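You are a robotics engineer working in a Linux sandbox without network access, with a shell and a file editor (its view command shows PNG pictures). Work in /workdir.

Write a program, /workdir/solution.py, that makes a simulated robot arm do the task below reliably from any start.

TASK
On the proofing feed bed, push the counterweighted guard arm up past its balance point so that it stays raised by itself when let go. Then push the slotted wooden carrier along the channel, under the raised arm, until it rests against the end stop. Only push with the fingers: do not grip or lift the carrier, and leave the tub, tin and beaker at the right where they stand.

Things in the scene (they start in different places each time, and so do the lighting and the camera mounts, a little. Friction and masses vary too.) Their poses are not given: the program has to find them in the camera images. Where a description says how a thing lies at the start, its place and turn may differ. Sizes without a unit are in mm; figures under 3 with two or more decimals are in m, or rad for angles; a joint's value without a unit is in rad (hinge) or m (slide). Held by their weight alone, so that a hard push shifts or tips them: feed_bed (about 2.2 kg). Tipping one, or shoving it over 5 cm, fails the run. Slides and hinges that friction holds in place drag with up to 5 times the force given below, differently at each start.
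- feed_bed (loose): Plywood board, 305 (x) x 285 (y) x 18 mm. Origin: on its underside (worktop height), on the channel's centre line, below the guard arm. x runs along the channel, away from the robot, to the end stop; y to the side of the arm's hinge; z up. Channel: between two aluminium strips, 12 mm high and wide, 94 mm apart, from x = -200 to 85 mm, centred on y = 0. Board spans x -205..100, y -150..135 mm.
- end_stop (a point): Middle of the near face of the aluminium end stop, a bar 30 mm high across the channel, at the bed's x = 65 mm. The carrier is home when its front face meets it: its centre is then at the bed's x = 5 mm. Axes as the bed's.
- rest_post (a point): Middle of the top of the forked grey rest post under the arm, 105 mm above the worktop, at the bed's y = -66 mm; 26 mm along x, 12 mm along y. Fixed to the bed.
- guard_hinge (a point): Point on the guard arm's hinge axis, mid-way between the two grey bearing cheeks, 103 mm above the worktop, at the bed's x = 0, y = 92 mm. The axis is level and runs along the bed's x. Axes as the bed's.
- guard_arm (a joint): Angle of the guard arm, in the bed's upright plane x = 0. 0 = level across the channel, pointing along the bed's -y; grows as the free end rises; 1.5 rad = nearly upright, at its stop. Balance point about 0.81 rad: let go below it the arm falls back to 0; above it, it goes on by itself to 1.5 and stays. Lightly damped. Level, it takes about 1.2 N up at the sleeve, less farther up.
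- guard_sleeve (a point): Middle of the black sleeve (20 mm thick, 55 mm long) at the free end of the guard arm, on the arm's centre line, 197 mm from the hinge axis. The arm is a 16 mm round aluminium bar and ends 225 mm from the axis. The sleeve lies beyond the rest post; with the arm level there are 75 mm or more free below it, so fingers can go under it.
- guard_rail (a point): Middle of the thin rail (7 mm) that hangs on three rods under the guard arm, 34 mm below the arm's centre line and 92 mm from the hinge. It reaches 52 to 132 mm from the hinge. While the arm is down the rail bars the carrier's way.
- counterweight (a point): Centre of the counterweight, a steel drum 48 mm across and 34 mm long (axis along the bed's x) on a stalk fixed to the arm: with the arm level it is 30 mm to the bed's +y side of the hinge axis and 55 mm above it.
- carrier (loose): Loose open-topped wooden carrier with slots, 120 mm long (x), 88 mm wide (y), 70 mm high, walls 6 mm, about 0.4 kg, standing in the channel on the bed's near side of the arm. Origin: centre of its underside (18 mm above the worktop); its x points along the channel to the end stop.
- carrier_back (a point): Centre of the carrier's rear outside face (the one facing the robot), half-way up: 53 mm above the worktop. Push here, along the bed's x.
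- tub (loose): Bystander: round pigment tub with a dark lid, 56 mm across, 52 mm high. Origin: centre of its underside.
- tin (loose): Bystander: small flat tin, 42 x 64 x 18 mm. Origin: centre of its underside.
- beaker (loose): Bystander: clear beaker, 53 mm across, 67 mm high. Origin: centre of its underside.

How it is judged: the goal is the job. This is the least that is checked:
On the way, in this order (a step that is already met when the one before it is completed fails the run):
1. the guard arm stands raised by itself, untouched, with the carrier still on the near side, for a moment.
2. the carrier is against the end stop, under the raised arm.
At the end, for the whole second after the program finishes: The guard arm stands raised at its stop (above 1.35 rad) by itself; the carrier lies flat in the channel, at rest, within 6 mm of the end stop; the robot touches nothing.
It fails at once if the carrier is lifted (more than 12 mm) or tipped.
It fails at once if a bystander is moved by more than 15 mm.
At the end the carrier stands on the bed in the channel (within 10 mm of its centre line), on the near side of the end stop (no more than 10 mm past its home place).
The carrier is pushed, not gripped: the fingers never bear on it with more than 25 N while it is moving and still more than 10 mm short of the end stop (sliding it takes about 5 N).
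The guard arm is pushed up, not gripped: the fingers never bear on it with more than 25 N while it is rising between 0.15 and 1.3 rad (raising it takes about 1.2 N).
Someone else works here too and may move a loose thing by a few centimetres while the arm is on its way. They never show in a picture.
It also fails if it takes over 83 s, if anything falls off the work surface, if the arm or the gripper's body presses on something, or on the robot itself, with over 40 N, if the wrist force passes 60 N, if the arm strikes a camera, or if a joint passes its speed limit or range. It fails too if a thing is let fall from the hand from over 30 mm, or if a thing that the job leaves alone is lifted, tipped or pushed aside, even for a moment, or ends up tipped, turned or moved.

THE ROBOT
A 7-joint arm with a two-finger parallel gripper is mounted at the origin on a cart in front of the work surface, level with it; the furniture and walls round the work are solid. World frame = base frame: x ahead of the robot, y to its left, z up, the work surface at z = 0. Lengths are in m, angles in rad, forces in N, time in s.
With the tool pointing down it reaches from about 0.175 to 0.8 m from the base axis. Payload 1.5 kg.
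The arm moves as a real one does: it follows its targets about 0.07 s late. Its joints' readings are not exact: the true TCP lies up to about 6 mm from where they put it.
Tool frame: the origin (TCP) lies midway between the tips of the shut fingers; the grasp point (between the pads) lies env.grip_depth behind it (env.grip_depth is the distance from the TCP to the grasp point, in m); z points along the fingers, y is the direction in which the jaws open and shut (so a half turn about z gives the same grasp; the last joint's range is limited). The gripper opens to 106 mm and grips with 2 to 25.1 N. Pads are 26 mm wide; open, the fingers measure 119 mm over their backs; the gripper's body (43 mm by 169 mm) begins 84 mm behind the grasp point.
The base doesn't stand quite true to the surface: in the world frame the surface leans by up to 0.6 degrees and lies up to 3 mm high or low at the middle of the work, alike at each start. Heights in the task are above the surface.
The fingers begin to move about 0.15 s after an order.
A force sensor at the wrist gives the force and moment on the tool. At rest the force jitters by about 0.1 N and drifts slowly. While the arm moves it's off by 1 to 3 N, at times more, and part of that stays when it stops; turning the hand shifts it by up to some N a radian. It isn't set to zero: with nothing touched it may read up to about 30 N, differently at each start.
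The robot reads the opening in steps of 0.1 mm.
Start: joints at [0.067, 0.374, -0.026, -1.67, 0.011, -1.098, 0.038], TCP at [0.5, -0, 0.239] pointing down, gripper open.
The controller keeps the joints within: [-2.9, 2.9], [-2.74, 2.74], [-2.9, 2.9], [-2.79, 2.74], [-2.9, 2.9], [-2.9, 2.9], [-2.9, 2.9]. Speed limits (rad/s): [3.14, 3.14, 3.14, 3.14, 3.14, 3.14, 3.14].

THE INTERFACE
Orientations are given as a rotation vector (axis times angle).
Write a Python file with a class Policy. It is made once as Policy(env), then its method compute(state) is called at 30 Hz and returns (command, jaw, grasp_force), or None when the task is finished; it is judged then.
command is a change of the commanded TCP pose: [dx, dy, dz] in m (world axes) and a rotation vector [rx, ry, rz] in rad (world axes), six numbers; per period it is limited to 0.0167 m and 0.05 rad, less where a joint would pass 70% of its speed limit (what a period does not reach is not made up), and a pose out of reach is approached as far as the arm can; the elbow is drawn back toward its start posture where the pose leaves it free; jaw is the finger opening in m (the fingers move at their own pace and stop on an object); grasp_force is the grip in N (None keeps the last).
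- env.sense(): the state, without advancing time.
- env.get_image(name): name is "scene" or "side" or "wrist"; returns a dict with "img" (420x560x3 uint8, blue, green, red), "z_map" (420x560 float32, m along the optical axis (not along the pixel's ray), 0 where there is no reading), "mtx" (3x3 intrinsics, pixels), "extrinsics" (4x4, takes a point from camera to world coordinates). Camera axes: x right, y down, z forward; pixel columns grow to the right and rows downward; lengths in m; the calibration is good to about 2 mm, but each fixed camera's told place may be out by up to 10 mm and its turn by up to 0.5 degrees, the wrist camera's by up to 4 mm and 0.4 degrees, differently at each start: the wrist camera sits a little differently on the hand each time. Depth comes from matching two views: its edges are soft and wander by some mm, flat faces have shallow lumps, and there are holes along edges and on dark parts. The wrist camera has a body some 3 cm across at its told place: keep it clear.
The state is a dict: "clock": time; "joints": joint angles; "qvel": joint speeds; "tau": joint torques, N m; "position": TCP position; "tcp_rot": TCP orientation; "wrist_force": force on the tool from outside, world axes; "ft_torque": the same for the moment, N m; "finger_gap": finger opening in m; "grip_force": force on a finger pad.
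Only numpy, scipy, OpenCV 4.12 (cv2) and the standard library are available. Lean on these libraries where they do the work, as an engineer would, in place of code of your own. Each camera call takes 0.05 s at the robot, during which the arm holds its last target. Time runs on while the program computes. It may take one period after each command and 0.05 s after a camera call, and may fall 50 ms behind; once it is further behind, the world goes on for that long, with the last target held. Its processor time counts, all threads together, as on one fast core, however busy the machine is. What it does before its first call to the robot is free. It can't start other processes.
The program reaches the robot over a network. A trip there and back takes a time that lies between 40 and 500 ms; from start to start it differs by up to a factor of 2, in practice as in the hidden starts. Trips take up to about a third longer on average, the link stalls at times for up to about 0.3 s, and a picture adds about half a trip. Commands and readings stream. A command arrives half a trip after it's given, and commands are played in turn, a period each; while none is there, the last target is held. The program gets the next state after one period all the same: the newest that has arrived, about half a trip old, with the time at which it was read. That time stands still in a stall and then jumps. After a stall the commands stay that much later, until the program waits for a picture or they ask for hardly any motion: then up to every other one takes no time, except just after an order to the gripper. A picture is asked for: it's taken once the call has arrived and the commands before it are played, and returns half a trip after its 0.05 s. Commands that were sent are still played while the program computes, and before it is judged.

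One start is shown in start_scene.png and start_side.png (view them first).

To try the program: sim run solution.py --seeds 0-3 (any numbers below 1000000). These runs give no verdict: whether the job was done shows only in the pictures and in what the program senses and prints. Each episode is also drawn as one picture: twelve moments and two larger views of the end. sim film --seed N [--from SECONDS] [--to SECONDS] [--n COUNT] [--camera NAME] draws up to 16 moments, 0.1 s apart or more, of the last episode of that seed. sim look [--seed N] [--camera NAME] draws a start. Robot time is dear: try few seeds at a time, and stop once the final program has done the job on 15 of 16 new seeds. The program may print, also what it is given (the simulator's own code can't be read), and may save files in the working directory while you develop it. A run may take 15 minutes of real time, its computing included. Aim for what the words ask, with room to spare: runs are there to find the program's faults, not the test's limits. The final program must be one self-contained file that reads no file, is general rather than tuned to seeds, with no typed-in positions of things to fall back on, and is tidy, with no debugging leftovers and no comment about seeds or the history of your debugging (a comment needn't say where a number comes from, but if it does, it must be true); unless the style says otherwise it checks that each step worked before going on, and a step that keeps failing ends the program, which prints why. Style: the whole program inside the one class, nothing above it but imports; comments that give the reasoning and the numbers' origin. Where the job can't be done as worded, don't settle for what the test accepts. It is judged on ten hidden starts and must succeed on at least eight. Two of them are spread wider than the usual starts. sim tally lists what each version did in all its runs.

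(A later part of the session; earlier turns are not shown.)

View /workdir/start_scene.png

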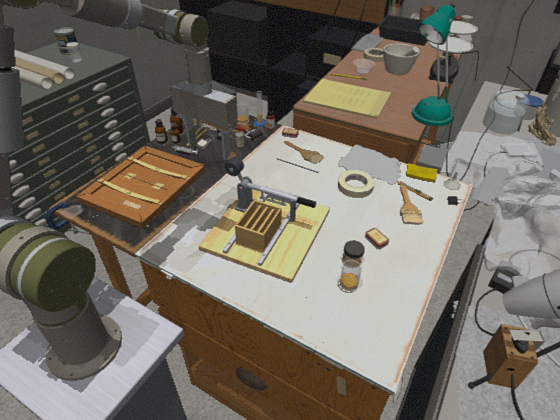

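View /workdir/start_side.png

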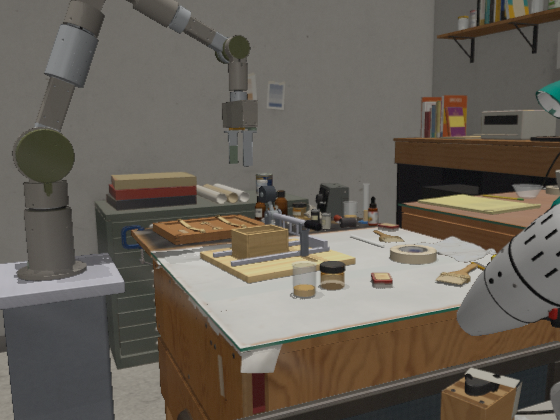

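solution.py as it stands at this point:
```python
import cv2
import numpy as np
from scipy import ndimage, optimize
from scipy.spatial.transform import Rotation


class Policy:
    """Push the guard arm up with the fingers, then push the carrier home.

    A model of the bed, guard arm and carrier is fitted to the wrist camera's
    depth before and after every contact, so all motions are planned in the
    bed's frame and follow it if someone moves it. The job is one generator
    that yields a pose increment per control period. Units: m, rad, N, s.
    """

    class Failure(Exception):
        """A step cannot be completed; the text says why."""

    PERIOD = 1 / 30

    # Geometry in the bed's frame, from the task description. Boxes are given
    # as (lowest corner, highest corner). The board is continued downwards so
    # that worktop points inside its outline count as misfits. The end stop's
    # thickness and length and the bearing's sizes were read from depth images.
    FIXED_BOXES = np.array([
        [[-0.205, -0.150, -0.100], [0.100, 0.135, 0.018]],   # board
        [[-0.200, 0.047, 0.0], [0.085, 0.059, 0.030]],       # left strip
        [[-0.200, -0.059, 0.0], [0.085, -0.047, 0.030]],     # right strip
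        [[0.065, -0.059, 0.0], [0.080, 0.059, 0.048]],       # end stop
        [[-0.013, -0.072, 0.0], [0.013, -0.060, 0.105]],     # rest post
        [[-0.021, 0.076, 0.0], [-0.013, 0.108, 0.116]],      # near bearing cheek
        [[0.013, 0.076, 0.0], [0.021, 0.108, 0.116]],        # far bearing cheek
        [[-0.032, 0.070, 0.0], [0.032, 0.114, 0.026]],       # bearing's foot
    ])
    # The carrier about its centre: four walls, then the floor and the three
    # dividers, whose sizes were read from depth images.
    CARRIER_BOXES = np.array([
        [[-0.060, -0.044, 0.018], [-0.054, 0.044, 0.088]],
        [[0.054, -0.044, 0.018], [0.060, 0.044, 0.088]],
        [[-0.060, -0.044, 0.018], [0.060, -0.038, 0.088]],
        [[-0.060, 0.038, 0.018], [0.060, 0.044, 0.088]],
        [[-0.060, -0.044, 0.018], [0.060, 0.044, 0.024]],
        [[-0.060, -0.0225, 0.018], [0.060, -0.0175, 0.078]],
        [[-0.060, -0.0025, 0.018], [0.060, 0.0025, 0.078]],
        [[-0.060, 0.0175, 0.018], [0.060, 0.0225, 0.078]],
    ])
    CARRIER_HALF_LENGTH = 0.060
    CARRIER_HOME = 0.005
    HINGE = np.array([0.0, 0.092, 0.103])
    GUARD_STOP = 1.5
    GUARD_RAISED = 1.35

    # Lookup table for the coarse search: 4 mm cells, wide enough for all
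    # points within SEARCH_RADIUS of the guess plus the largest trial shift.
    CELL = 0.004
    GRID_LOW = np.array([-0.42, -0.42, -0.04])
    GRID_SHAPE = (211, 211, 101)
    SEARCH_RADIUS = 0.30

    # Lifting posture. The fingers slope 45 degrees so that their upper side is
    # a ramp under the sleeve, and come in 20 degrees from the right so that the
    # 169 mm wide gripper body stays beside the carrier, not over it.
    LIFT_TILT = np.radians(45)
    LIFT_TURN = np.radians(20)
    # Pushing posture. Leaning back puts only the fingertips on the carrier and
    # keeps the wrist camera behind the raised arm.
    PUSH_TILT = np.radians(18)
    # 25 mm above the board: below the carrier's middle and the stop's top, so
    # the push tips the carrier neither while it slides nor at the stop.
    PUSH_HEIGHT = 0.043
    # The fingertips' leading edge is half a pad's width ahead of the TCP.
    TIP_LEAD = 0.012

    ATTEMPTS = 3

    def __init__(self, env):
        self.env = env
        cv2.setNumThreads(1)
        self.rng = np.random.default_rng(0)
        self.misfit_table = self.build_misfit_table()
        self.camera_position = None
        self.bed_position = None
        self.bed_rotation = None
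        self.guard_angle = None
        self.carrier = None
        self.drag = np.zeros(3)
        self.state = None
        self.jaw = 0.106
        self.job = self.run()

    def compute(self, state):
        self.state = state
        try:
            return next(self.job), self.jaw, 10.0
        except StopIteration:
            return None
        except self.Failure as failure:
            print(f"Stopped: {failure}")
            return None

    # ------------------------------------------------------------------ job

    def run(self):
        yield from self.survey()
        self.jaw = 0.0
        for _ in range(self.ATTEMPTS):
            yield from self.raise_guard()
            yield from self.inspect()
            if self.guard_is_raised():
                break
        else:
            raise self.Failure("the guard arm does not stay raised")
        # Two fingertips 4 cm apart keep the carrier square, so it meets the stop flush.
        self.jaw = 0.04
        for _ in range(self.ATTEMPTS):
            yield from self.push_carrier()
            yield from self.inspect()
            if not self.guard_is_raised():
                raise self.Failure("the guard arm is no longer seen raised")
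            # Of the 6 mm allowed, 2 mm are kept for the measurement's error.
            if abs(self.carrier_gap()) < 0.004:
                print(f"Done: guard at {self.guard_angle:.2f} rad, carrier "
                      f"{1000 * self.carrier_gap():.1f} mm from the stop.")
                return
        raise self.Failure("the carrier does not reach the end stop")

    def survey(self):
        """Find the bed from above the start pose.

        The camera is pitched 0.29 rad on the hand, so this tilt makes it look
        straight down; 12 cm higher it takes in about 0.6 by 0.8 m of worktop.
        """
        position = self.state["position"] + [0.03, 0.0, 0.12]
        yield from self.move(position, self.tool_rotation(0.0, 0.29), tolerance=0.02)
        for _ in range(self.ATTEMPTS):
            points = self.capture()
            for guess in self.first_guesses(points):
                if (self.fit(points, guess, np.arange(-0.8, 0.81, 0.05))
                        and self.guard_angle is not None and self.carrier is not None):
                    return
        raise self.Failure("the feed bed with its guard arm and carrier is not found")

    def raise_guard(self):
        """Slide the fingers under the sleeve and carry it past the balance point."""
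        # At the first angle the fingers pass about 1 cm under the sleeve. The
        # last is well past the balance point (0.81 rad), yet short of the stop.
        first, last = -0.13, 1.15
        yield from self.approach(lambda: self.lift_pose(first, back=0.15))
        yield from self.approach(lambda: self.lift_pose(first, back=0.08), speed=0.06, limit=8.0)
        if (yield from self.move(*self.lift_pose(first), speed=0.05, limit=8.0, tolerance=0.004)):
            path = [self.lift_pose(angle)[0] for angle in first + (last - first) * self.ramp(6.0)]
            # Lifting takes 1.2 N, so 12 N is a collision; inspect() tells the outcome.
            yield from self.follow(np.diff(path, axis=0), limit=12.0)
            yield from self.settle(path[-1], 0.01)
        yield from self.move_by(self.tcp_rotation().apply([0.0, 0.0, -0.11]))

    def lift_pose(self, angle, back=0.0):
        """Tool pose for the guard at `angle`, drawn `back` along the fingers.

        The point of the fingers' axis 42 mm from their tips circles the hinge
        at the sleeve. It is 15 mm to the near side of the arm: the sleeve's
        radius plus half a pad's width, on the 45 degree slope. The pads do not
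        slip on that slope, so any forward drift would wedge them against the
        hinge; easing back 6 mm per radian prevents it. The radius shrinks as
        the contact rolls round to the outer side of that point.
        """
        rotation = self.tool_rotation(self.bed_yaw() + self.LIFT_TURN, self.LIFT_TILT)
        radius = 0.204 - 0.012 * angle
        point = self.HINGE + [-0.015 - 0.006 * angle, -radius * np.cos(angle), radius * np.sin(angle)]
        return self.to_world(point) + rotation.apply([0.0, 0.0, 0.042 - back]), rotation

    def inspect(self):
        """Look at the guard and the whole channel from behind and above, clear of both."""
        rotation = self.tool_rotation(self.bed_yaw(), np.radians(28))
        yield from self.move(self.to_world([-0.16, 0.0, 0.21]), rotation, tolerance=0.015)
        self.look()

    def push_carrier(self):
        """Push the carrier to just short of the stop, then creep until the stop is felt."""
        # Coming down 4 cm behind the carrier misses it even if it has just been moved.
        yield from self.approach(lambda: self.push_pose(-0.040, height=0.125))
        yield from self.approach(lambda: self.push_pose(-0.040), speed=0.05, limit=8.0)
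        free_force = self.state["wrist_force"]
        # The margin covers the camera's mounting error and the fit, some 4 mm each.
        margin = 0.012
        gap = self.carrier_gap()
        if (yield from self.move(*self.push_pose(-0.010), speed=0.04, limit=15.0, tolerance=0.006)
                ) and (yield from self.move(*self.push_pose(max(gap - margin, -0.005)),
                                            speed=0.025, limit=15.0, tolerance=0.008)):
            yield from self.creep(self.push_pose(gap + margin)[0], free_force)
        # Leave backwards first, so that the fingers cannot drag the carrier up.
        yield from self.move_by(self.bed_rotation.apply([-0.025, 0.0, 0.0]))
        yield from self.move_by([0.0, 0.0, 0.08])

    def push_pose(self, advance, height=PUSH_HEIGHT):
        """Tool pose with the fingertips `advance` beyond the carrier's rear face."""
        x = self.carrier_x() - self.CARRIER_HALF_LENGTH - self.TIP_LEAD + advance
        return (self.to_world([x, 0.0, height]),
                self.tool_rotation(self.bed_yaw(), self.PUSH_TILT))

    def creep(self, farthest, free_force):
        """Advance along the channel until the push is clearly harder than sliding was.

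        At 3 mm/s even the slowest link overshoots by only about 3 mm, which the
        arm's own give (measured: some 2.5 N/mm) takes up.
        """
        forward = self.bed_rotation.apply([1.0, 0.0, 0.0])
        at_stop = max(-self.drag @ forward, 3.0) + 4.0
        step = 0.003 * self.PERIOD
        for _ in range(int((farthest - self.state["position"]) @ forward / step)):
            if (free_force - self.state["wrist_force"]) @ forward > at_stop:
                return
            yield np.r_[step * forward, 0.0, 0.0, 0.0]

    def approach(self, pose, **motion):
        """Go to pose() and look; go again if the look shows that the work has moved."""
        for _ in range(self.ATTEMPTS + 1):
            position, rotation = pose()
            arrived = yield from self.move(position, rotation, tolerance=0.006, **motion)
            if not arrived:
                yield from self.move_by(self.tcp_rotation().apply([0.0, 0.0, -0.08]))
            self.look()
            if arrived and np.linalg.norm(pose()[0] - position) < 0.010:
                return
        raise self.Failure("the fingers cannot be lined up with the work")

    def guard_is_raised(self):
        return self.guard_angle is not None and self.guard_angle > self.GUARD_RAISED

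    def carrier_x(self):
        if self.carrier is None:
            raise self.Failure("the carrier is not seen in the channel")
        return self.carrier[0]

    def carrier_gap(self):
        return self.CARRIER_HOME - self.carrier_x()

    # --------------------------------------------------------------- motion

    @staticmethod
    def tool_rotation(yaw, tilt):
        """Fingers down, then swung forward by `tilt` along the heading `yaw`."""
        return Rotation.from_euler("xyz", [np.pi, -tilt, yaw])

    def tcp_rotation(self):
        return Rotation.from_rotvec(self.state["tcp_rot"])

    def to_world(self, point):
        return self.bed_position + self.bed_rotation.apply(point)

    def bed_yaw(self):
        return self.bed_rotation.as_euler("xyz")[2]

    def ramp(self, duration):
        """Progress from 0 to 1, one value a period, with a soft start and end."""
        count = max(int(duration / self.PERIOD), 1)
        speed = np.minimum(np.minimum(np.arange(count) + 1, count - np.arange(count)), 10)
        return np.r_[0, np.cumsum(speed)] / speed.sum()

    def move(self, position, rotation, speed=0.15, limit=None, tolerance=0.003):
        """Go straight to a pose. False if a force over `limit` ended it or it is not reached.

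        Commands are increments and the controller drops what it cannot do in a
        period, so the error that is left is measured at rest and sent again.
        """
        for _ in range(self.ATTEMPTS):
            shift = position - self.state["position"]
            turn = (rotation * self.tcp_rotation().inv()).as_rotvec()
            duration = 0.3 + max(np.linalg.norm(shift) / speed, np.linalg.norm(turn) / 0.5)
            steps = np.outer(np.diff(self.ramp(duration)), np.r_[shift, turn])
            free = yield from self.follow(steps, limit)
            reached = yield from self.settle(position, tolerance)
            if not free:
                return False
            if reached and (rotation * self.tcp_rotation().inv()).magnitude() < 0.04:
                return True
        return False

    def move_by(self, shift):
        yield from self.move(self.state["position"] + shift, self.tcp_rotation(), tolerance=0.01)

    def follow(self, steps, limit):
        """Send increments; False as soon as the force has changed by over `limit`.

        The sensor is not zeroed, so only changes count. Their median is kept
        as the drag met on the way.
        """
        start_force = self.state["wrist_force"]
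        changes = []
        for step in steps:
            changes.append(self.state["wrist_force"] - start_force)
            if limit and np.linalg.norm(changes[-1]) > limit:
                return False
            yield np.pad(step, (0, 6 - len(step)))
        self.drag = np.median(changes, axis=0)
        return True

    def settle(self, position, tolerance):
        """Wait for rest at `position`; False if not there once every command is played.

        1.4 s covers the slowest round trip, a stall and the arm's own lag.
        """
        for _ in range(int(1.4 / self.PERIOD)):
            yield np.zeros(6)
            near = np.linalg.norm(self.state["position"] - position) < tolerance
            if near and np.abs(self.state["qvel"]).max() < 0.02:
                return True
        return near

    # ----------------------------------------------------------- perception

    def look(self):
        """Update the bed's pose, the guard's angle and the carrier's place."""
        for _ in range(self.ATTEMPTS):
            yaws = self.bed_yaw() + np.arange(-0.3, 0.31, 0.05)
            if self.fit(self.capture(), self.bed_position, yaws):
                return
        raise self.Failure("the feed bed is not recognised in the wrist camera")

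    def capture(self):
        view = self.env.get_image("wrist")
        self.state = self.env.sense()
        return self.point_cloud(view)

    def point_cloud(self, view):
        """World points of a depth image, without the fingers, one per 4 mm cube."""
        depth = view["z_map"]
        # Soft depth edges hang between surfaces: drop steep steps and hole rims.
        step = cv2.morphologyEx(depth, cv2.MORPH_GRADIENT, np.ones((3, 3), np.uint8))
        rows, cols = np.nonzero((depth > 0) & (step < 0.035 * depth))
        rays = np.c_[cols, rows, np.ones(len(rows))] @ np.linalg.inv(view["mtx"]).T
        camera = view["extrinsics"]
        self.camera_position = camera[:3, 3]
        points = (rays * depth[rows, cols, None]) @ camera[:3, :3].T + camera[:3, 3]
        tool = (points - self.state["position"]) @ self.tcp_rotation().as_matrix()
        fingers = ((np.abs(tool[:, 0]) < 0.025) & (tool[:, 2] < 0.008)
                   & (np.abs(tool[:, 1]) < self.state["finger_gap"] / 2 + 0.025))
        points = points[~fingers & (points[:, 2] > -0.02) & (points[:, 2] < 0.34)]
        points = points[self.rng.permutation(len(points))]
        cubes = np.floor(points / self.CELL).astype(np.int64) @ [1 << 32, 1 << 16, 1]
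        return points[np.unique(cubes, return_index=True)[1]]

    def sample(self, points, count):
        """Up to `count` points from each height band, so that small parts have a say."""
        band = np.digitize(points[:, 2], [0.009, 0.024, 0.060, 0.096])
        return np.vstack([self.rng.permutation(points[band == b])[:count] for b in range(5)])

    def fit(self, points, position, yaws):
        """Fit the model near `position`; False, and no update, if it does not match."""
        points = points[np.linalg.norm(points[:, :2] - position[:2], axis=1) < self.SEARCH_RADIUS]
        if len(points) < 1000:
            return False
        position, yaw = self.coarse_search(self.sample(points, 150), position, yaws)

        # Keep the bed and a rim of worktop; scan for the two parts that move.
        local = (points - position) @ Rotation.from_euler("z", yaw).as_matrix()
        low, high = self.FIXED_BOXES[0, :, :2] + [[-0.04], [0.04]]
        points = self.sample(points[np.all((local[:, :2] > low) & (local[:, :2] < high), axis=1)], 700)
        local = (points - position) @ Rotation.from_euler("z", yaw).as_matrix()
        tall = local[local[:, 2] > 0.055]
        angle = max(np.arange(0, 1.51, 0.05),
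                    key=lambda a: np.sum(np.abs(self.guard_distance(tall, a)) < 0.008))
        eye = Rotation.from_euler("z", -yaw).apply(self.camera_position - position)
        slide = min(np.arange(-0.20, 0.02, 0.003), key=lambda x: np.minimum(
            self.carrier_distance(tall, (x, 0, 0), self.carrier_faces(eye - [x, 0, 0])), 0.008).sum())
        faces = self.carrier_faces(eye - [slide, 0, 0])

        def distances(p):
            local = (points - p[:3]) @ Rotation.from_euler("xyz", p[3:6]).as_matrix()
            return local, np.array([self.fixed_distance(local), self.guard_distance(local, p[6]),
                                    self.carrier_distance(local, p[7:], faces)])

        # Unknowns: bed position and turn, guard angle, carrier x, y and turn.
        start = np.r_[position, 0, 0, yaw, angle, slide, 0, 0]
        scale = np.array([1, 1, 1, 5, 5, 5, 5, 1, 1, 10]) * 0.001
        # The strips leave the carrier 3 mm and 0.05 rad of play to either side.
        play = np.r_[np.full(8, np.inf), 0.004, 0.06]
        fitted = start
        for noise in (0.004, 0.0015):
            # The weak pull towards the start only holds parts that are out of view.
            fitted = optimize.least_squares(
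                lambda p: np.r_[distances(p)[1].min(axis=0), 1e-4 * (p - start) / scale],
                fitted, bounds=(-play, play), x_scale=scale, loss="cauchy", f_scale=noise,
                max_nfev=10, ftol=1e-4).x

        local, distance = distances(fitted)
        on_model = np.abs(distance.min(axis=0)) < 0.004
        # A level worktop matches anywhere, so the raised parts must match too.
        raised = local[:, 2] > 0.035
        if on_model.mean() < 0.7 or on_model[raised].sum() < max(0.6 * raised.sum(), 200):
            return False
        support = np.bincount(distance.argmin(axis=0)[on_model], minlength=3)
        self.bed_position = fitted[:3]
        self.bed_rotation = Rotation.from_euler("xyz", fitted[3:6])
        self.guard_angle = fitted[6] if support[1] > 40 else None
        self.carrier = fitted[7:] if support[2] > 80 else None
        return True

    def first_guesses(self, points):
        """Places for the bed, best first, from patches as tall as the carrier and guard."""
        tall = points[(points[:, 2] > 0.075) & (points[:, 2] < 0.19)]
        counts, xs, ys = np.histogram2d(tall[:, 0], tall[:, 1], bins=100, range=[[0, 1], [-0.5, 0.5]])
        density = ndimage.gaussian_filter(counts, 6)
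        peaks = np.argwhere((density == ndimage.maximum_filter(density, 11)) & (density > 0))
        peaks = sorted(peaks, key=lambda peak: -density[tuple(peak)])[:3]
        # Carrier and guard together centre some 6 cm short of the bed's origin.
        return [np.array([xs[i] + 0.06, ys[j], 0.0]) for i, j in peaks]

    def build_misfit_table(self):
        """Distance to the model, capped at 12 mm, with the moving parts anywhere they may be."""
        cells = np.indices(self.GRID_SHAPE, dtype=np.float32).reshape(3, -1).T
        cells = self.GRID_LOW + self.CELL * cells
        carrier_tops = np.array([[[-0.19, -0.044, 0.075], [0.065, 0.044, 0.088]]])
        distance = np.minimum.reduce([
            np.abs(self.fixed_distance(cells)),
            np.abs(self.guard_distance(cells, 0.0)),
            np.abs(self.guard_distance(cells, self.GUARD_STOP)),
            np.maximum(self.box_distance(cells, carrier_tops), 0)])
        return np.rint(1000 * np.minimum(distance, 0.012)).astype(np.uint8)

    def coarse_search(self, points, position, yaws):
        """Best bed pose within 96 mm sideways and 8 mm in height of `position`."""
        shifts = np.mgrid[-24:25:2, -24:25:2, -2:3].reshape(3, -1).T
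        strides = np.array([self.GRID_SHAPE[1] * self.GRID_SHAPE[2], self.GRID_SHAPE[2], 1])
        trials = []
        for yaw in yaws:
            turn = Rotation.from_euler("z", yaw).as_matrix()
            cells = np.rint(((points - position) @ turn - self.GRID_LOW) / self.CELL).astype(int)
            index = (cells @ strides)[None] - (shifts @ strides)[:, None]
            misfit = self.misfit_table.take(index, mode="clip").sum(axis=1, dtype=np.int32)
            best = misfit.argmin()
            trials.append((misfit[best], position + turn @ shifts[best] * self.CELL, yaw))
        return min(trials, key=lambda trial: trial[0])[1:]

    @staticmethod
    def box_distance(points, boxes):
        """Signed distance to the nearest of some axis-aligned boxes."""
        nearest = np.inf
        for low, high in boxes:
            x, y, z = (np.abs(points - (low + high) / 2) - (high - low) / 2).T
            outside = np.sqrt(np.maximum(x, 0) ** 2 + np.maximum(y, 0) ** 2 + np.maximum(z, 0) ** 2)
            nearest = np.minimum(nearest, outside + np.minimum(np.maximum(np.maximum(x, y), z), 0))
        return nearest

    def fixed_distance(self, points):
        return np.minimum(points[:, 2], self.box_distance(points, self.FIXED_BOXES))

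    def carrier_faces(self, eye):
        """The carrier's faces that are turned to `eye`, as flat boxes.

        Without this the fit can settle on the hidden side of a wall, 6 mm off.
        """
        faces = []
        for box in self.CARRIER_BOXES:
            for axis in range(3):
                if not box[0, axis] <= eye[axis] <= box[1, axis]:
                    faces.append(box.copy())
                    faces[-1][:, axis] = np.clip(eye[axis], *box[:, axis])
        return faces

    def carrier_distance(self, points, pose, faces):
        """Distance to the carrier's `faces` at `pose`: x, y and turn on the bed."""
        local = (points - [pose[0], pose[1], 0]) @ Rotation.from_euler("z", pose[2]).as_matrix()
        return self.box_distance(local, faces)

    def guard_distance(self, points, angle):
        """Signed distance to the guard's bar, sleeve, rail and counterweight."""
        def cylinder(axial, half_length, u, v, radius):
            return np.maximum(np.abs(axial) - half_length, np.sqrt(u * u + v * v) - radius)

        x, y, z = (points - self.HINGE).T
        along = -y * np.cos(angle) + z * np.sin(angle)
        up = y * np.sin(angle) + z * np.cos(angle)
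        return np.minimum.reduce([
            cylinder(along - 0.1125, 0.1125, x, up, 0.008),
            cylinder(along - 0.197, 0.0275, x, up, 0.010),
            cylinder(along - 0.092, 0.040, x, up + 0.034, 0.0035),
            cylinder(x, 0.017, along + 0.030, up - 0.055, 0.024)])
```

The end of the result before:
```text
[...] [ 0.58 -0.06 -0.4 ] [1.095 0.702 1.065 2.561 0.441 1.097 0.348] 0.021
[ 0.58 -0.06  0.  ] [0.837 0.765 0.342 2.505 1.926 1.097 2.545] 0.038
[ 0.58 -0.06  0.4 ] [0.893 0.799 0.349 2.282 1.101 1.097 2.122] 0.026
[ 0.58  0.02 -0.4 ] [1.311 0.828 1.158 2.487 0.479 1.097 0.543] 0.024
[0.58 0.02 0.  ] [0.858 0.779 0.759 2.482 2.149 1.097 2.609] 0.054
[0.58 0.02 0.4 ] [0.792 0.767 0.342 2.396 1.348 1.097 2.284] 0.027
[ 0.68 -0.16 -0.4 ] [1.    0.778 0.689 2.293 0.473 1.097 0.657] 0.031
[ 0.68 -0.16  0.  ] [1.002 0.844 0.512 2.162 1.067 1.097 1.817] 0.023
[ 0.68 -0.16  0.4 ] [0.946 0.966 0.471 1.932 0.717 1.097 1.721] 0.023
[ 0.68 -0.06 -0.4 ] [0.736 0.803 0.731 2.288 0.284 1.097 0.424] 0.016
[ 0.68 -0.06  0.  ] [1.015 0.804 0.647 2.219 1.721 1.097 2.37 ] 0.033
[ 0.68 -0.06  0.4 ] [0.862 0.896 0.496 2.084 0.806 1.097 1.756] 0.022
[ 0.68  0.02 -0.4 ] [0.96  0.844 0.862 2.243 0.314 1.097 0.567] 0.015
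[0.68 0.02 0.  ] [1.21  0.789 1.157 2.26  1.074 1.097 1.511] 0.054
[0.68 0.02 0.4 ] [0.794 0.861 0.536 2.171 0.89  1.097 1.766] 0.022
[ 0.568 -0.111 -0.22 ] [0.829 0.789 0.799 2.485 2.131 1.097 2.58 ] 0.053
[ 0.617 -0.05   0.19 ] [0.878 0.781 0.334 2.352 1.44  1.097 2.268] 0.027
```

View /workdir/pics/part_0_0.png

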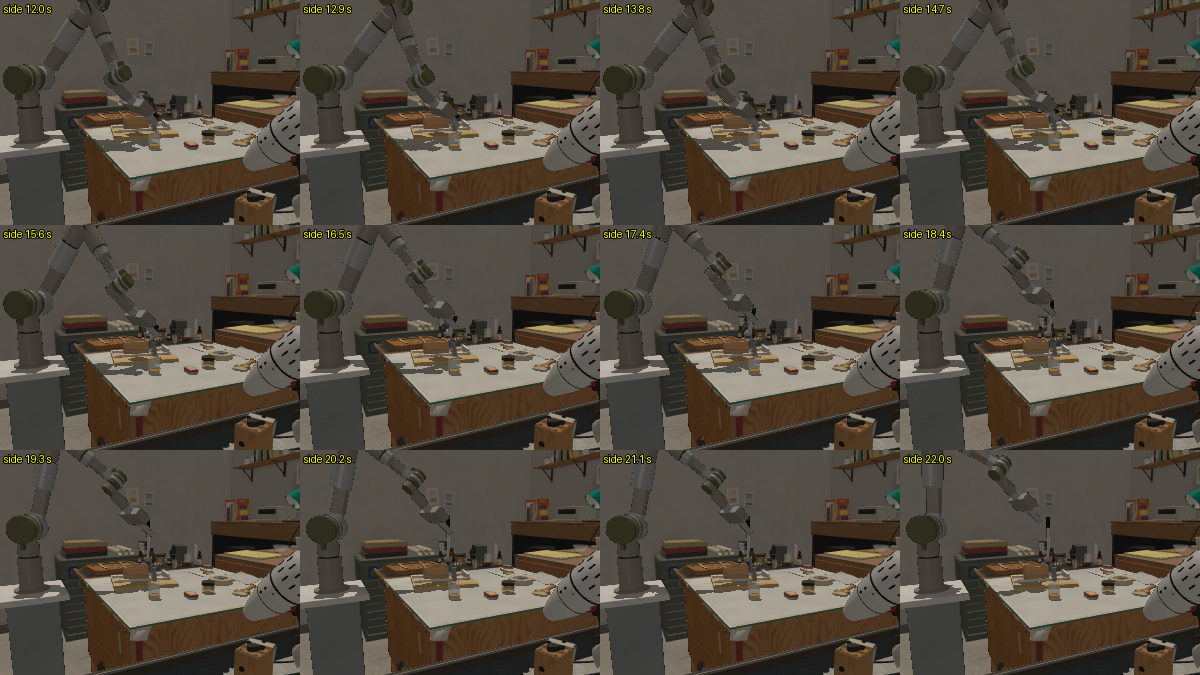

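```bash
cd /workdir; python3 - <<'E'
s=open('solution.py').read()
def rep(a,b):
    global s
    assert s.count(a)==1,a
    s=s.replace(a,b)
def block(a,b,new):
    global s
    i=s.index(a);j=s.index(b,i);s=s[:i]+new+s[j:]
block("        if (yield from self.move(*self.push_pose(-0.010)","            yield from self.creep",'''        # Closing in is a move of its own, so that the next one measures the sliding
        # drag. Sliding takes about 5 N; 15 N means that the carrier is blocked.
        free = yield from self.move(*self.push_pose(-0.010), speed=0.04, limit=15.0, tolerance=0.006)
        if free:
            short_of_stop = self.push_pose(max(gap - margin, -0.005))
            free = yield from self.move(*short_of_stop, speed=0.025, limit=15.0, tolerance=0.008)
        if free:
''')
rep('''            if arrived and np.linalg.norm(pose()[0] - position) < 0.010:
                return
''','''            shift = np.linalg.norm(pose()[0] - position)
            if arrived and shift < 0.010:
                return
            print(f"Lining up again: the work has moved by {1000 * shift:.0f} mm." if arrived
                  else "Lining up again: the way was blocked or out of reach.")
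''')
rep('''The pads do not
        slip on that slope, so any forward drift would wedge them against the
        hinge; easing back 6 mm per radian prevents it.''','''The pads hardly
        slip on that slope, so a forward drift would wedge them against the
        arm; easing back 6 mm per radian counters it.''')
rep(''' The radius shrinks as
        the contact rolls round to the outer side of that point.''',''' The radius shrinks because
        the contact lies above that point and would otherwise creep outwards.''')
rep('''        at_stop = max(''','''        # 4 N over the drag is beyond the sensor's error in motion (1 to 3 N).
        at_stop = max(''')
rep('''        self.guard_angle = fitted[6]''','''        # A part with only a few points on it is out of view: its fit means nothing.
        self.guard_angle = fitted[6]''')
rep('''        # Soft depth edges hang between surfaces: drop steep steps and hole rims.
''','''        # Soft depth edges hang between surfaces: drop hole rims and steps over
        # 3.5 % of the range in two pixels, a face seen at more than 80 degrees.
''')
rep('''            if self.guard_is_raised():
                break
''','''            if self.guard_is_raised():
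                break
            print("The guard arm is not seen raised.")
''')
rep('''mm from the stop.")
                return
''','''mm from the stop.")
                return
            print(f"The carrier is still {1000 * self.carrier_gap():.0f} mm from the stop.")
''')
open('solution.py','w').write(s)
E
cat solution.py; sim run solution.py --seeds 100-103
```

```text
import cv2
import numpy as np
from scipy import ndimage, optimize
from scipy.spatial.transform import Rotation


class Policy:
    """Push the guard arm up with the fingers, then push the carrier home.

    A model of the bed, guard arm and carrier is fitted to the wrist camera's
    depth before and after every contact, so all motions are planned in the
    bed's frame and follow it if someone moves it. The job is one generator
    that yields a pose increment per control period. Units: m, rad, N, s.
    """

    class Failure(Exception):
        """A step cannot be completed; the text says why."""

    PERIOD = 1 / 30

    # Geometry in the bed's frame, from the task description. Boxes are given
    # as (lowest corner, highest corner). The board is continued downwards so
    # that worktop points inside its outline count as misfits. The end stop's
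    # thickness and length and the bearing's sizes were read from depth images.
    FIXED_BOXES = np.array([
        [[-0.205, -0.150, -0.100], [0.100, 0.135, 0.018]],   # board
        [[-0.200, 0.047, 0.0], [0.085, 0.059, 0.030]],       # left strip
        [[-0.200, -0.059, 0.0], [0.085, -0.047, 0.030]],     # right strip
        [[0.065, -0.059, 0.0], [0.080, 0.059, 0.048]],       # end stop
        [[-0.013, -0.072, 0.0], [0.013, -0.060, 0.105]],     # rest post
        [[-0.021, 0.076, 0.0], [-0.013, 0.108, 0.116]],      # near bearing cheek
        [[0.013, 0.076, 0.0], [0.021, 0.108, 0.116]],        # far bearing cheek
        [[-0.032, 0.070, 0.0], [0.032, 0.114, 0.026]],       # bearing's foot
    ])
    # The carrier about its centre: four walls, then the floor and the three
    # dividers, whose sizes were read from depth images.
    CARRIER_BOXES = np.array([
        [[-0.060, -0.044, 0.018], [-0.054, 0.044, 0.088]],
        [[0.054, -0.044, 0.018], [0.060, 0.044, 0.088]],
        [[-0.060, -0.044, 0.018], [0.060, -0.038, 0.088]],
        [[-0.060, 0.038, 0.018], [0.060, 0.044, 0.088]],
        [[-0.060, -0.044, 0.018], [0.060, 0.044, 0.024]],
        [[-0.060, -0.0225, 0.018], [0.060, -0.0175, 0.078]],
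        [[-0.060, -0.0025, 0.018], [0.060, 0.0025, 0.078]],
        [[-0.060, 0.0175, 0.018], [0.060, 0.0225, 0.078]],
    ])
    CARRIER_HALF_LENGTH = 0.060
    CARRIER_HOME = 0.005
    HINGE = np.array([0.0, 0.092, 0.103])
    GUARD_STOP = 1.5
    GUARD_RAISED = 1.35

    # Lookup table for the coarse search: 4 mm cells, wide enough for all
    # points within SEARCH_RADIUS of the guess plus the largest trial shift.
    CELL = 0.004
    GRID_LOW = np.array([-0.42, -0.42, -0.04])
    GRID_SHAPE = (211, 211, 101)
    SEARCH_RADIUS = 0.30

    # Lifting posture. The fingers slope 45 degrees so that their upper side is
    # a ramp under the sleeve, and come in 20 degrees from the right so that the
    # 169 mm wide gripper body stays beside the carrier, not over it.
    LIFT_TILT = np.radians(45)
    LIFT_TURN = np.radians(20)
    # Pushing posture. Leaning back puts only the fingertips on the carrier and
    # keeps the wrist camera behind the raised arm.
    PUSH_TILT = np.radians(18)
    # 25 mm above the board: below the carrier's middle and the stop's top, so
    # the push tips the carrier neither while it slides nor at the stop.
    PUSH_HEIGHT = 0.043
    # The fingertips' leading edge is half a pad's width ahead of the TCP.
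    TIP_LEAD = 0.012

    ATTEMPTS = 3

    def __init__(self, env):
        self.env = env
        cv2.setNumThreads(1)
        self.rng = np.random.default_rng(0)
        self.misfit_table = self.build_misfit_table()
        self.camera_position = None
        self.bed_position = None
        self.bed_rotation = None
        self.guard_angle = None
        self.carrier = None
        self.drag = np.zeros(3)
        self.state = None
        self.jaw = 0.106
        self.job = self.run()

    def compute(self, state):
        self.state = state
        try:
            return next(self.job), self.jaw, 10.0
        except StopIteration:
            return None
        except self.Failure as failure:
            print(f"Stopped: {failure}")
            return None

    # ------------------------------------------------------------------ job

    def run(self):
        yield from self.survey()
        self.jaw = 0.0
        for _ in range(self.ATTEMPTS):
            yield from self.raise_guard()
            yield from self.inspect()
            if self.guard_is_raised():
                break
            print("The guard arm is not seen raised.")
        else:
            raise self.Failure("the guard arm does not stay raised")
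        # Two fingertips 4 cm apart keep the carrier square, so it meets the stop flush.
        self.jaw = 0.04
        for _ in range(self.ATTEMPTS):
            yield from self.push_carrier()
            yield from self.inspect()
            if not self.guard_is_raised():
                raise self.Failure("the guard arm is no longer seen raised")
            # Of the 6 mm allowed, 2 mm are kept for the measurement's error.
            if abs(self.carrier_gap()) < 0.004:
                print(f"Done: guard at {self.guard_angle:.2f} rad, carrier "
                      f"{1000 * self.carrier_gap():.1f} mm from the stop.")
                return
            print(f"The carrier is still {1000 * self.carrier_gap():.0f} mm from the stop.")
        raise self.Failure("the carrier does not reach the end stop")

    def survey(self):
        """Find the bed from above the start pose.

        The camera is pitched 0.29 rad on the hand, so this tilt makes it look
        straight down; 12 cm higher it takes in about 0.6 by 0.8 m of worktop.
        """
        position = self.state["position"] + [0.03, 0.0, 0.12]
        yield from self.move(position, self.tool_rotation(0.0, 0.29), tolerance=0.02)
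        for _ in range(self.ATTEMPTS):
            points = self.capture()
            for guess in self.first_guesses(points):
                if (self.fit(points, guess, np.arange(-0.8, 0.81, 0.05))
                        and self.guard_angle is not None and self.carrier is not None):
                    return
        raise self.Failure("the feed bed with its guard arm and carrier is not found")

    def raise_guard(self):
        """Slide the fingers under the sleeve and carry it past the balance point."""
        # At the first angle the fingers pass about 1 cm under the sleeve. The
        # last is well past the balance point (0.81 rad), yet short of the stop.
        first, last = -0.13, 1.15
        yield from self.approach(lambda: self.lift_pose(first, back=0.15))
        yield from self.approach(lambda: self.lift_pose(first, back=0.08), speed=0.06, limit=8.0)
        if (yield from self.move(*self.lift_pose(first), speed=0.05, limit=8.0, tolerance=0.004)):
            path = [self.lift_pose(angle)[0] for angle in first + (last - first) * self.ramp(6.0)]
            # Lifting takes 1.2 N, so 12 N is a collision; inspect() tells the outcome.
            yield from self.follow(np.diff(path, axis=0), limit=12.0)
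            yield from self.settle(path[-1], 0.01)
        yield from self.move_by(self.tcp_rotation().apply([0.0, 0.0, -0.11]))

    def lift_pose(self, angle, back=0.0):
        """Tool pose for the guard at `angle`, drawn `back` along the fingers.

        The point of the fingers' axis 42 mm from their tips circles the hinge
        at the sleeve. It is 15 mm to the near side of the arm: the sleeve's
        radius plus half a pad's width, on the 45 degree slope. The pads hardly
        slip on that slope, so a forward drift would wedge them against the
        arm; easing back 6 mm per radian counters it. The radius shrinks because
        the contact lies above that point and would otherwise creep outwards.
        """
        rotation = self.tool_rotation(self.bed_yaw() + self.LIFT_TURN, self.LIFT_TILT)
        radius = 0.204 - 0.012 * angle
        point = self.HINGE + [-0.015 - 0.006 * angle, -radius * np.cos(angle), radius * np.sin(angle)]
        return self.to_world(point) + rotation.apply([0.0, 0.0, 0.042 - back]), rotation

    def inspect(self):
        """Look at the guard and the whole channel from behind and above, clear of both."""
        rotation = self.tool_rotation(self.bed_yaw(), np.radians(28))
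        yield from self.move(self.to_world([-0.16, 0.0, 0.21]), rotation, tolerance=0.015)
        self.look()

    def push_carrier(self):
        """Push the carrier to just short of the stop, then creep until the stop is felt."""
        # Coming down 4 cm behind the carrier misses it even if it has just been moved.
        yield from self.approach(lambda: self.push_pose(-0.040, height=0.125))
        yield from self.approach(lambda: self.push_pose(-0.040), speed=0.05, limit=8.0)
        free_force = self.state["wrist_force"]
        # The margin covers the camera's mounting error and the fit, some 4 mm each.
        margin = 0.012
        gap = self.carrier_gap()
        # Closing in is a move of its own, so that the next one measures the sliding
        # drag. Sliding takes about 5 N; 15 N means that the carrier is blocked.
        free = yield from self.move(*self.push_pose(-0.010), speed=0.04, limit=15.0, tolerance=0.006)
        if free:
            short_of_stop = self.push_pose(max(gap - margin, -0.005))
            free = yield from self.move(*short_of_stop, speed=0.025, limit=15.0, tolerance=0.008)
        if free:
            yield from self.creep(self.push_pose(gap + margin)[0], free_force)
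        # Leave backwards first, so that the fingers cannot drag the carrier up.
        yield from self.move_by(self.bed_rotation.apply([-0.025, 0.0, 0.0]))
        yield from self.move_by([0.0, 0.0, 0.08])

    def push_pose(self, advance, height=PUSH_HEIGHT):
        """Tool pose with the fingertips `advance` beyond the carrier's rear face."""
        x = self.carrier_x() - self.CARRIER_HALF_LENGTH - self.TIP_LEAD + advance
        return (self.to_world([x, 0.0, height]),
                self.tool_rotation(self.bed_yaw(), self.PUSH_TILT))

    def creep(self, farthest, free_force):
        """Advance along the channel until the push is clearly harder than sliding was.

        At 3 mm/s even the slowest link overshoots by only about 3 mm, which the
        arm's own give (measured: some 2.5 N/mm) takes up.
        """
        forward = self.bed_rotation.apply([1.0, 0.0, 0.0])
        # 4 N over the drag is beyond the sensor's error in motion (1 to 3 N).
        at_stop = max(-self.drag @ forward, 3.0) + 4.0
        step = 0.003 * self.PERIOD
        for _ in range(int((farthest - self.state["position"]) @ forward / step)):
            if (free_force - self.state["wrist_force"]) @ forward > at_stop:
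                return
            yield np.r_[step * forward, 0.0, 0.0, 0.0]

    def approach(self, pose, **motion):
        """Go to pose() and look; go again if the look shows that the work has moved."""
        for _ in range(self.ATTEMPTS + 1):
            position, rotation = pose()
            arrived = yield from self.move(position, rotation, tolerance=0.006, **motion)
            if not arrived:
                yield from self.move_by(self.tcp_rotation().apply([0.0, 0.0, -0.08]))
            self.look()
            shift = np.linalg.norm(pose()[0] - position)
            if arrived and shift < 0.010:
                return
            print(f"Lining up again: the work has moved by {1000 * shift:.0f} mm." if arrived
                  else "Lining up again: the way was blocked or out of reach.")
        raise self.Failure("the fingers cannot be lined up with the work")

    def guard_is_raised(self):
        return self.guard_angle is not None and self.guard_angle > self.GUARD_RAISED

    def carrier_x(self):
        if self.carrier is None:
            raise self.Failure("the carrier is not seen in the channel")
        return self.carrier[0]

    def carrier_gap(self):
        return self.CARRIER_HOME - self.carrier_x()

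    # --------------------------------------------------------------- motion

    @staticmethod
    def tool_rotation(yaw, tilt):
        """Fingers down, then swung forward by `tilt` along the heading `yaw`."""
        return Rotation.from_euler("xyz", [np.pi, -tilt, yaw])

    def tcp_rotation(self):
        return Rotation.from_rotvec(self.state["tcp_rot"])

    def to_world(self, point):
        return self.bed_position + self.bed_rotation.apply(point)

    def bed_yaw(self):
        return self.bed_rotation.as_euler("xyz")[2]

    def ramp(self, duration):
        """Progress from 0 to 1, one value a period, with a soft start and end."""
        count = max(int(duration / self.PERIOD), 1)
        speed = np.minimum(np.minimum(np.arange(count) + 1, count - np.arange(count)), 10)
        return np.r_[0, np.cumsum(speed)] / speed.sum()

    def move(self, position, rotation, speed=0.15, limit=None, tolerance=0.003):
        """Go straight to a pose. False if a force over `limit` ended it or it is not reached.

        Commands are increments and the controller drops what it cannot do in a
        period, so the error that is left is measured at rest and sent again.
        """
        for _ in range(self.ATTEMPTS):
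            shift = position - self.state["position"]
            turn = (rotation * self.tcp_rotation().inv()).as_rotvec()
            duration = 0.3 + max(np.linalg.norm(shift) / speed, np.linalg.norm(turn) / 0.5)
            steps = np.outer(np.diff(self.ramp(duration)), np.r_[shift, turn])
            free = yield from self.follow(steps, limit)
            reached = yield from self.settle(position, tolerance)
            if not free:
                return False
            if reached and (rotation * self.tcp_rotation().inv()).magnitude() < 0.04:
                return True
        return False

    def move_by(self, shift):
        yield from self.move(self.state["position"] + shift, self.tcp_rotation(), tolerance=0.01)

    def follow(self, steps, limit):
        """Send increments; False as soon as the force has changed by over `limit`.

        The sensor is not zeroed, so only changes count. Their median is kept
        as the drag met on the way.
        """
        start_force = self.state["wrist_force"]
        changes = []
        for step in steps:
            changes.append(self.state["wrist_force"] - start_force)
            if limit and np.linalg.norm(changes[-1]) > limit:
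                return False
            yield np.pad(step, (0, 6 - len(step)))
        self.drag = np.median(changes, axis=0)
        return True

    def settle(self, position, tolerance):
        """Wait for rest at `position`; False if not there once every command is played.

        1.4 s covers the slowest round trip, a stall and the arm's own lag.
        """
        for _ in range(int(1.4 / self.PERIOD)):
            yield np.zeros(6)
            near = np.linalg.norm(self.state["position"] - position) < tolerance
            if near and np.abs(self.state["qvel"]).max() < 0.02:
                return True
        return near

    # ----------------------------------------------------------- perception

    def look(self):
        """Update the bed's pose, the guard's angle and the carrier's place."""
        for _ in range(self.ATTEMPTS):
            yaws = self.bed_yaw() + np.arange(-0.3, 0.31, 0.05)
            if self.fit(self.capture(), self.bed_position, yaws):
                return
        raise self.Failure("the feed bed is not recognised in the wrist camera")

    def capture(self):
        view = self.env.get_image("wrist")
        self.state = self.env.sense()
        return self.point_cloud(view)

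    def point_cloud(self, view):
        """World points of a depth image, without the fingers, one per 4 mm cube."""
        depth = view["z_map"]
        # Soft depth edges hang between surfaces: drop hole rims and steps over
        # 3.5 % of the range in two pixels, a face seen at more than 80 degrees.
        step = cv2.morphologyEx(depth, cv2.MORPH_GRADIENT, np.ones((3, 3), np.uint8))
        rows, cols = np.nonzero((depth > 0) & (step < 0.035 * depth))
        rays = np.c_[cols, rows, np.ones(len(rows))] @ np.linalg.inv(view["mtx"]).T
        camera = view["extrinsics"]
        self.camera_position = camera[:3, 3]
        points = (rays * depth[rows, cols, None]) @ camera[:3, :3].T + camera[:3, 3]
        tool = (points - self.state["position"]) @ self.tcp_rotation().as_matrix()
        fingers = ((np.abs(tool[:, 0]) < 0.025) & (tool[:, 2] < 0.008)
                   & (np.abs(tool[:, 1]) < self.state["finger_gap"] / 2 + 0.025))
        points = points[~fingers & (points[:, 2] > -0.02) & (points[:, 2] < 0.34)]
        points = points[self.rng.permutation(len(points))]
        cubes = np.floor(points / self.CELL).astype(np.int64) @ [1 << 32, 1 << 16, 1]
        return points[np.unique(cubes, return_index=True)[1]]

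    def sample(self, points, count):
        """Up to `count` points from each height band, so that small parts have a say."""
        band = np.digitize(points[:, 2], [0.009, 0.024, 0.060, 0.096])
        return np.vstack([self.rng.permutation(points[band == b])[:count] for b in range(5)])

    def fit(self, points, position, yaws):
        """Fit the model near `position`; False, and no update, if it does not match."""
        points = points[np.linalg.norm(points[:, :2] - position[:2], axis=1) < self.SEARCH_RADIUS]
        if len(points) < 1000:
            return False
        position, yaw = self.coarse_search(self.sample(points, 150), position, yaws)

        # Keep the bed and a rim of worktop; scan for the two parts that move.
        local = (points - position) @ Rotation.from_euler("z", yaw).as_matrix()
        low, high = self.FIXED_BOXES[0, :, :2] + [[-0.04], [0.04]]
        points = self.sample(points[np.all((local[:, :2] > low) & (local[:, :2] < high), axis=1)], 700)
        local = (points - position) @ Rotation.from_euler("z", yaw).as_matrix()
        tall = local[local[:, 2] > 0.055]
        angle = max(np.arange(0, 1.51, 0.05),
                    key=lambda a: np.sum(np.abs(self.guard_distance(tall, a)) < 0.008))
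        eye = Rotation.from_euler("z", -yaw).apply(self.camera_position - position)
        slide = min(np.arange(-0.20, 0.02, 0.003), key=lambda x: np.minimum(
            self.carrier_distance(tall, (x, 0, 0), self.carrier_faces(eye - [x, 0, 0])), 0.008).sum())
        faces = self.carrier_faces(eye - [slide, 0, 0])

        def distances(p):
            local = (points - p[:3]) @ Rotation.from_euler("xyz", p[3:6]).as_matrix()
            return local, np.array([self.fixed_distance(local), self.guard_distance(local, p[6]),
                                    self.carrier_distance(local, p[7:], faces)])

        # Unknowns: bed position and turn, guard angle, carrier x, y and turn.
        start = np.r_[position, 0, 0, yaw, angle, slide, 0, 0]
        scale = np.array([1, 1, 1, 5, 5, 5, 5, 1, 1, 10]) * 0.001
        # The strips leave the carrier 3 mm and 0.05 rad of play to either side.
        play = np.r_[np.full(8, np.inf), 0.004, 0.06]
        fitted = start
        for noise in (0.004, 0.0015):
            # The weak pull towards the start only holds parts that are out of view.
            fitted = optimize.least_squares(
                lambda p: np.r_[distances(p)[1].min(axis=0), 1e-4 * (p - start) / scale],
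                fitted, bounds=(-play, play), x_scale=scale, loss="cauchy", f_scale=noise,
                max_nfev=10, ftol=1e-4).x

        local, distance = distances(fitted)
        on_model = np.abs(distance.min(axis=0)) < 0.004
        # A level worktop matches anywhere, so the raised parts must match too.
        raised = local[:, 2] > 0.035
        if on_model.mean() < 0.7 or on_model[raised].sum() < max(0.6 * raised.sum(), 200):
            return False
        support = np.bincount(distance.argmin(axis=0)[on_model], minlength=3)
        self.bed_position = fitted[:3]
        self.bed_rotation = Rotation.from_euler("xyz", fitted[3:6])
        # A part with only a few points on it is out of view: its fit means nothing.
        self.guard_angle = fitted[6] if support[1] > 40 else None
        self.carrier = fitted[7:] if support[2] > 80 else None
        return True

    def first_guesses(self, points):
        """Places for the bed, best first, from patches as tall as the carrier and guard."""
        tall = points[(points[:, 2] > 0.075) & (points[:, 2] < 0.19)]
        counts, xs, ys = np.histogram2d(tall[:, 0], tall[:, 1], bins=100, range=[[0, 1], [-0.5, 0.5]])
        density = ndimage.gaussian_filter(counts, 6)
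        peaks = np.argwhere((density == ndimage.maximum_filter(density, 11)) & (density > 0))
        peaks = sorted(peaks, key=lambda peak: -density[tuple(peak)])[:3]
        # Carrier and guard together centre some 6 cm short of the bed's origin.
        return [np.array([xs[i] + 0.06, ys[j], 0.0]) for i, j in peaks]

    def build_misfit_table(self):
        """Distance to the model, capped at 12 mm, with the moving parts anywhere they may be."""
        cells = np.indices(self.GRID_SHAPE, dtype=np.float32).reshape(3, -1).T
        cells = self.GRID_LOW + self.CELL * cells
        carrier_tops = np.array([[[-0.19, -0.044, 0.075], [0.065, 0.044, 0.088]]])
        distance = np.minimum.reduce([
            np.abs(self.fixed_distance(cells)),
            np.abs(self.guard_distance(cells, 0.0)),
            np.abs(self.guard_distance(cells, self.GUARD_STOP)),
            np.maximum(self.box_distance(cells, carrier_tops), 0)])
        return np.rint(1000 * np.minimum(distance, 0.012)).astype(np.uint8)

    def coarse_search(self, points, position, yaws):
        """Best bed pose within 96 mm sideways and 8 mm in height of `position`."""
        shifts = np.mgrid[-24:25:2, -24:25:2, -2:3].reshape(3, -1).T
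        strides = np.array([self.GRID_SHAPE[1] * self.GRID_SHAPE[2], self.GRID_SHAPE[2], 1])
        trials = []
        for yaw in yaws:
            turn = Rotation.from_euler("z", yaw).as_matrix()
            cells = np.rint(((points - position) @ turn - self.GRID_LOW) / self.CELL).astype(int)
            index = (cells @ strides)[None] - (shifts @ strides)[:, None]
            misfit = self.misfit_table.take(index, mode="clip").sum(axis=1, dtype=np.int32)
            best = misfit.argmin()
            trials.append((misfit[best], position + turn @ shifts[best] * self.CELL, yaw))
        return min(trials, key=lambda trial: trial[0])[1:]

    @staticmethod
    def box_distance(points, boxes):
        """Signed distance to the nearest of some axis-aligned boxes."""
        nearest = np.inf
        for low, high in boxes:
            x, y, z = (np.abs(points - (low + high) / 2) - (high - low) / 2).T
            outside = np.sqrt(np.maximum(x, 0) ** 2 + np.maximum(y, 0) ** 2 + np.maximum(z, 0) ** 2)
            nearest = np.minimum(nearest, outside + np.minimum(np.maximum(np.maximum(x, y), z), 0))
        return nearest

    def fixed_distance(self, points):
        return np.minimum(points[:, 2], self.box_distance(points, self.FIXED_BOXES))

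    def carrier_faces(self, eye):
        """The carrier's faces that are turned to `eye`, as flat boxes.

        Without this the fit can settle on the hidden side of a wall, 6 mm off.
        """
        faces = []
        for box in self.CARRIER_BOXES:
            for axis in range(3):
                if not box[0, axis] <= eye[axis] <= box[1, axis]:
                    faces.append(box.copy())
                    faces[-1][:, axis] = np.clip(eye[axis], *box[:, axis])
        return faces

    def carrier_distance(self, points, pose, faces):
        """Distance to the carrier's `faces` at `pose`: x, y and turn on the bed."""
        local = (points - [pose[0], pose[1], 0]) @ Rotation.from_euler("z", pose[2]).as_matrix()
        return self.box_distance(local, faces)

    def guard_distance(self, points, angle):
        """Signed distance to the guard's bar, sleeve, rail and counterweight."""
        def cylinder(axial, half_length, u, v, radius):
            return np.maximum(np.abs(axial) - half_length, np.sqrt(u * u + v * v) - radius)

        x, y, z = (points - self.HINGE).T
        along = -y * np.cos(angle) + z * np.sin(angle)
        up = y * np.sin(angle) + z * np.cos(angle)
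        return np.minimum.reduce([
            cylinder(along - 0.1125, 0.1125, x, up, 0.008),
            cylinder(along - 0.197, 0.0275, x, up, 0.010),
            cylinder(along - 0.092, 0.040, x, up + 0.034, 0.0035),
            cylinder(x, 0.017, along + 0.030, up - 0.055, 0.024)])
seed 100: ran (46.21 s, 2.73 s of it while the program computed)
  peaks (forces smoothed over 0.04 s; joint_speed as a share of its limit): {'wrist_N': 11.48, 'joint_speed': 0.7}
  printed:
    Done: guard at 1.50 rad, carrier 1.1 mm from the stop.
seed 101: ran (45.48 s, 2.79 s of it while the program computed)
  peaks (forces smoothed over 0.04 s; joint_speed as a share of its limit): {'wrist_N': 12.45, 'joint_speed': 0.41}
  printed:
    Done: guard at 1.50 rad, carrier 1.1 mm from the stop.
seed 102: ran (44.53 s, 2.72 s of it while the program computed)
  peaks (forces smoothed over 0.04 s; joint_speed as a share of its limit): {'wrist_N': 10.76, 'joint_speed': 0.42}
  printed:
    Done: guard at 1.50 rad, carrier 0.8 mm from the stop.
seed 103: ran (46.28 s, 2.88 s of it while the program computed)
  peaks (forces smoothed over 0.04 s; joint_speed as a share of its limit): {'wrist_N': 10.95, 'joint_speed': 0.33}
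  printed:
    Done: guard at 1.49 rad, carrier 1.2 mm from the stop.
seed 100 drawn, picture: /workdir/pics/film_13_100.png
seed 101 drawn, picture: /workdir/pics/film_13_101.png
seed 102 drawn, picture: /workdir/pics/film_13_102.png
seed 103 drawn, picture: /workdir/pics/film_13_103.png
4 run
```

View /workdir/pics/film_13_100.png

```bash
cd /workdir; sim run solution.py --seeds 104-109
```

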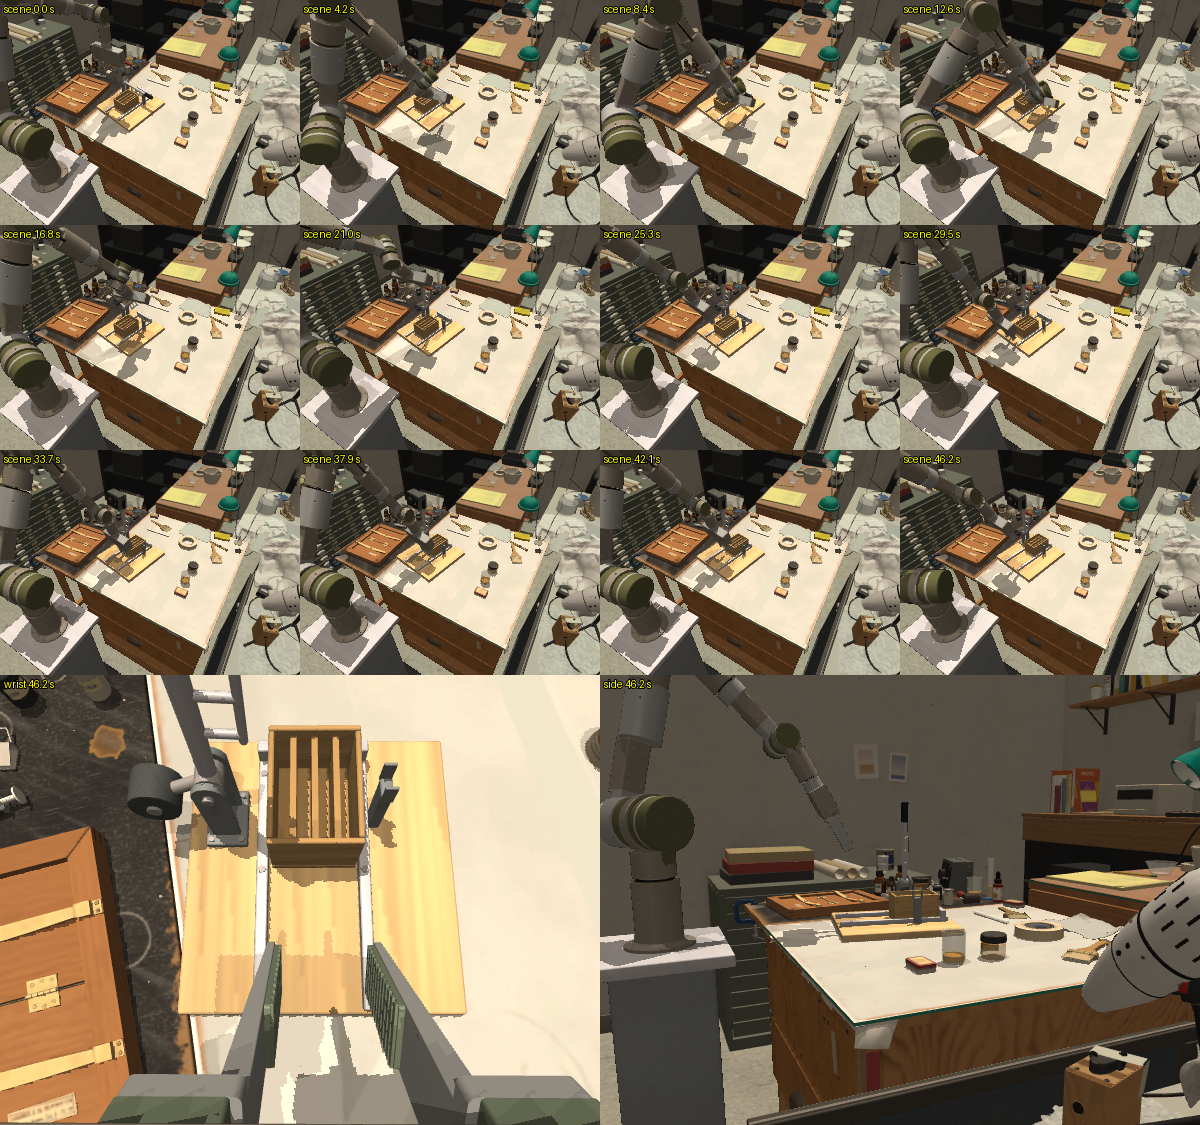

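```text
seed 104: ran (45.23 s, 2.92 s of it while the program computed)
  peaks (forces smoothed over 0.04 s; joint_speed as a share of its limit): {'wrist_N': 9.97, 'joint_speed': 0.56}
  printed:
    Done: guard at 1.50 rad, carrier 0.9 mm from the stop.
seed 105: ran (46.44 s, 2.91 s of it while the program computed)
  peaks (forces smoothed over 0.04 s; joint_speed as a share of its limit): {'wrist_N': 11.41, 'joint_speed': 0.58}
  printed:
    Done: guard at 1.50 rad, carrier 1.8 mm from the stop.
seed 106: ran (47.01 s, 2.95 s of it while the program computed)
  peaks (forces smoothed over 0.04 s; joint_speed as a share of its limit): {'wrist_N': 11.64, 'joint_speed': 0.38}
  printed:
    Done: guard at 1.50 rad, carrier 0.3 mm from the stop.
seed 107: ran (46.97 s, 2.87 s of it while the program computed)
  peaks (forces smoothed over 0.04 s; joint_speed as a share of its limit): {'wrist_N': 12.59, 'joint_speed': 0.32}
  printed:
    Done: guard at 1.50 rad, carrier 0.8 mm from the stop.
seed 108: ran (45.84 s, 2.96 s of it while the program computed)
  peaks (forces smoothed over 0.04 s; joint_speed as a share of its limit): {'wrist_N': 12.74, 'joint_speed': 0.41}
  printed:
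    Done: guard at 1.50 rad, carrier 1.5 mm from the stop.
seed 109: ran (43.13 s, 2.98 s of it while the program computed)
  peaks (forces smoothed over 0.04 s; joint_speed as a share of its limit): {'wrist_N': 10.65, 'joint_speed': 0.58}
  printed:
    Done: guard at 1.50 rad, carrier 0.7 mm from the stop.
seed 104 drawn, picture: /workdir/pics/film_19_104.png
seed 105 drawn, picture: /workdir/pics/film_19_105.png
seed 106 drawn, picture: /workdir/pics/film_19_106.png
seed 107 drawn, picture: /workdir/pics/film_19_107.png
seed 108 drawn, picture: /workdir/pics/film_19_108.png
seed 109 drawn, picture: /workdir/pics/film_19_109.png
6 run
```

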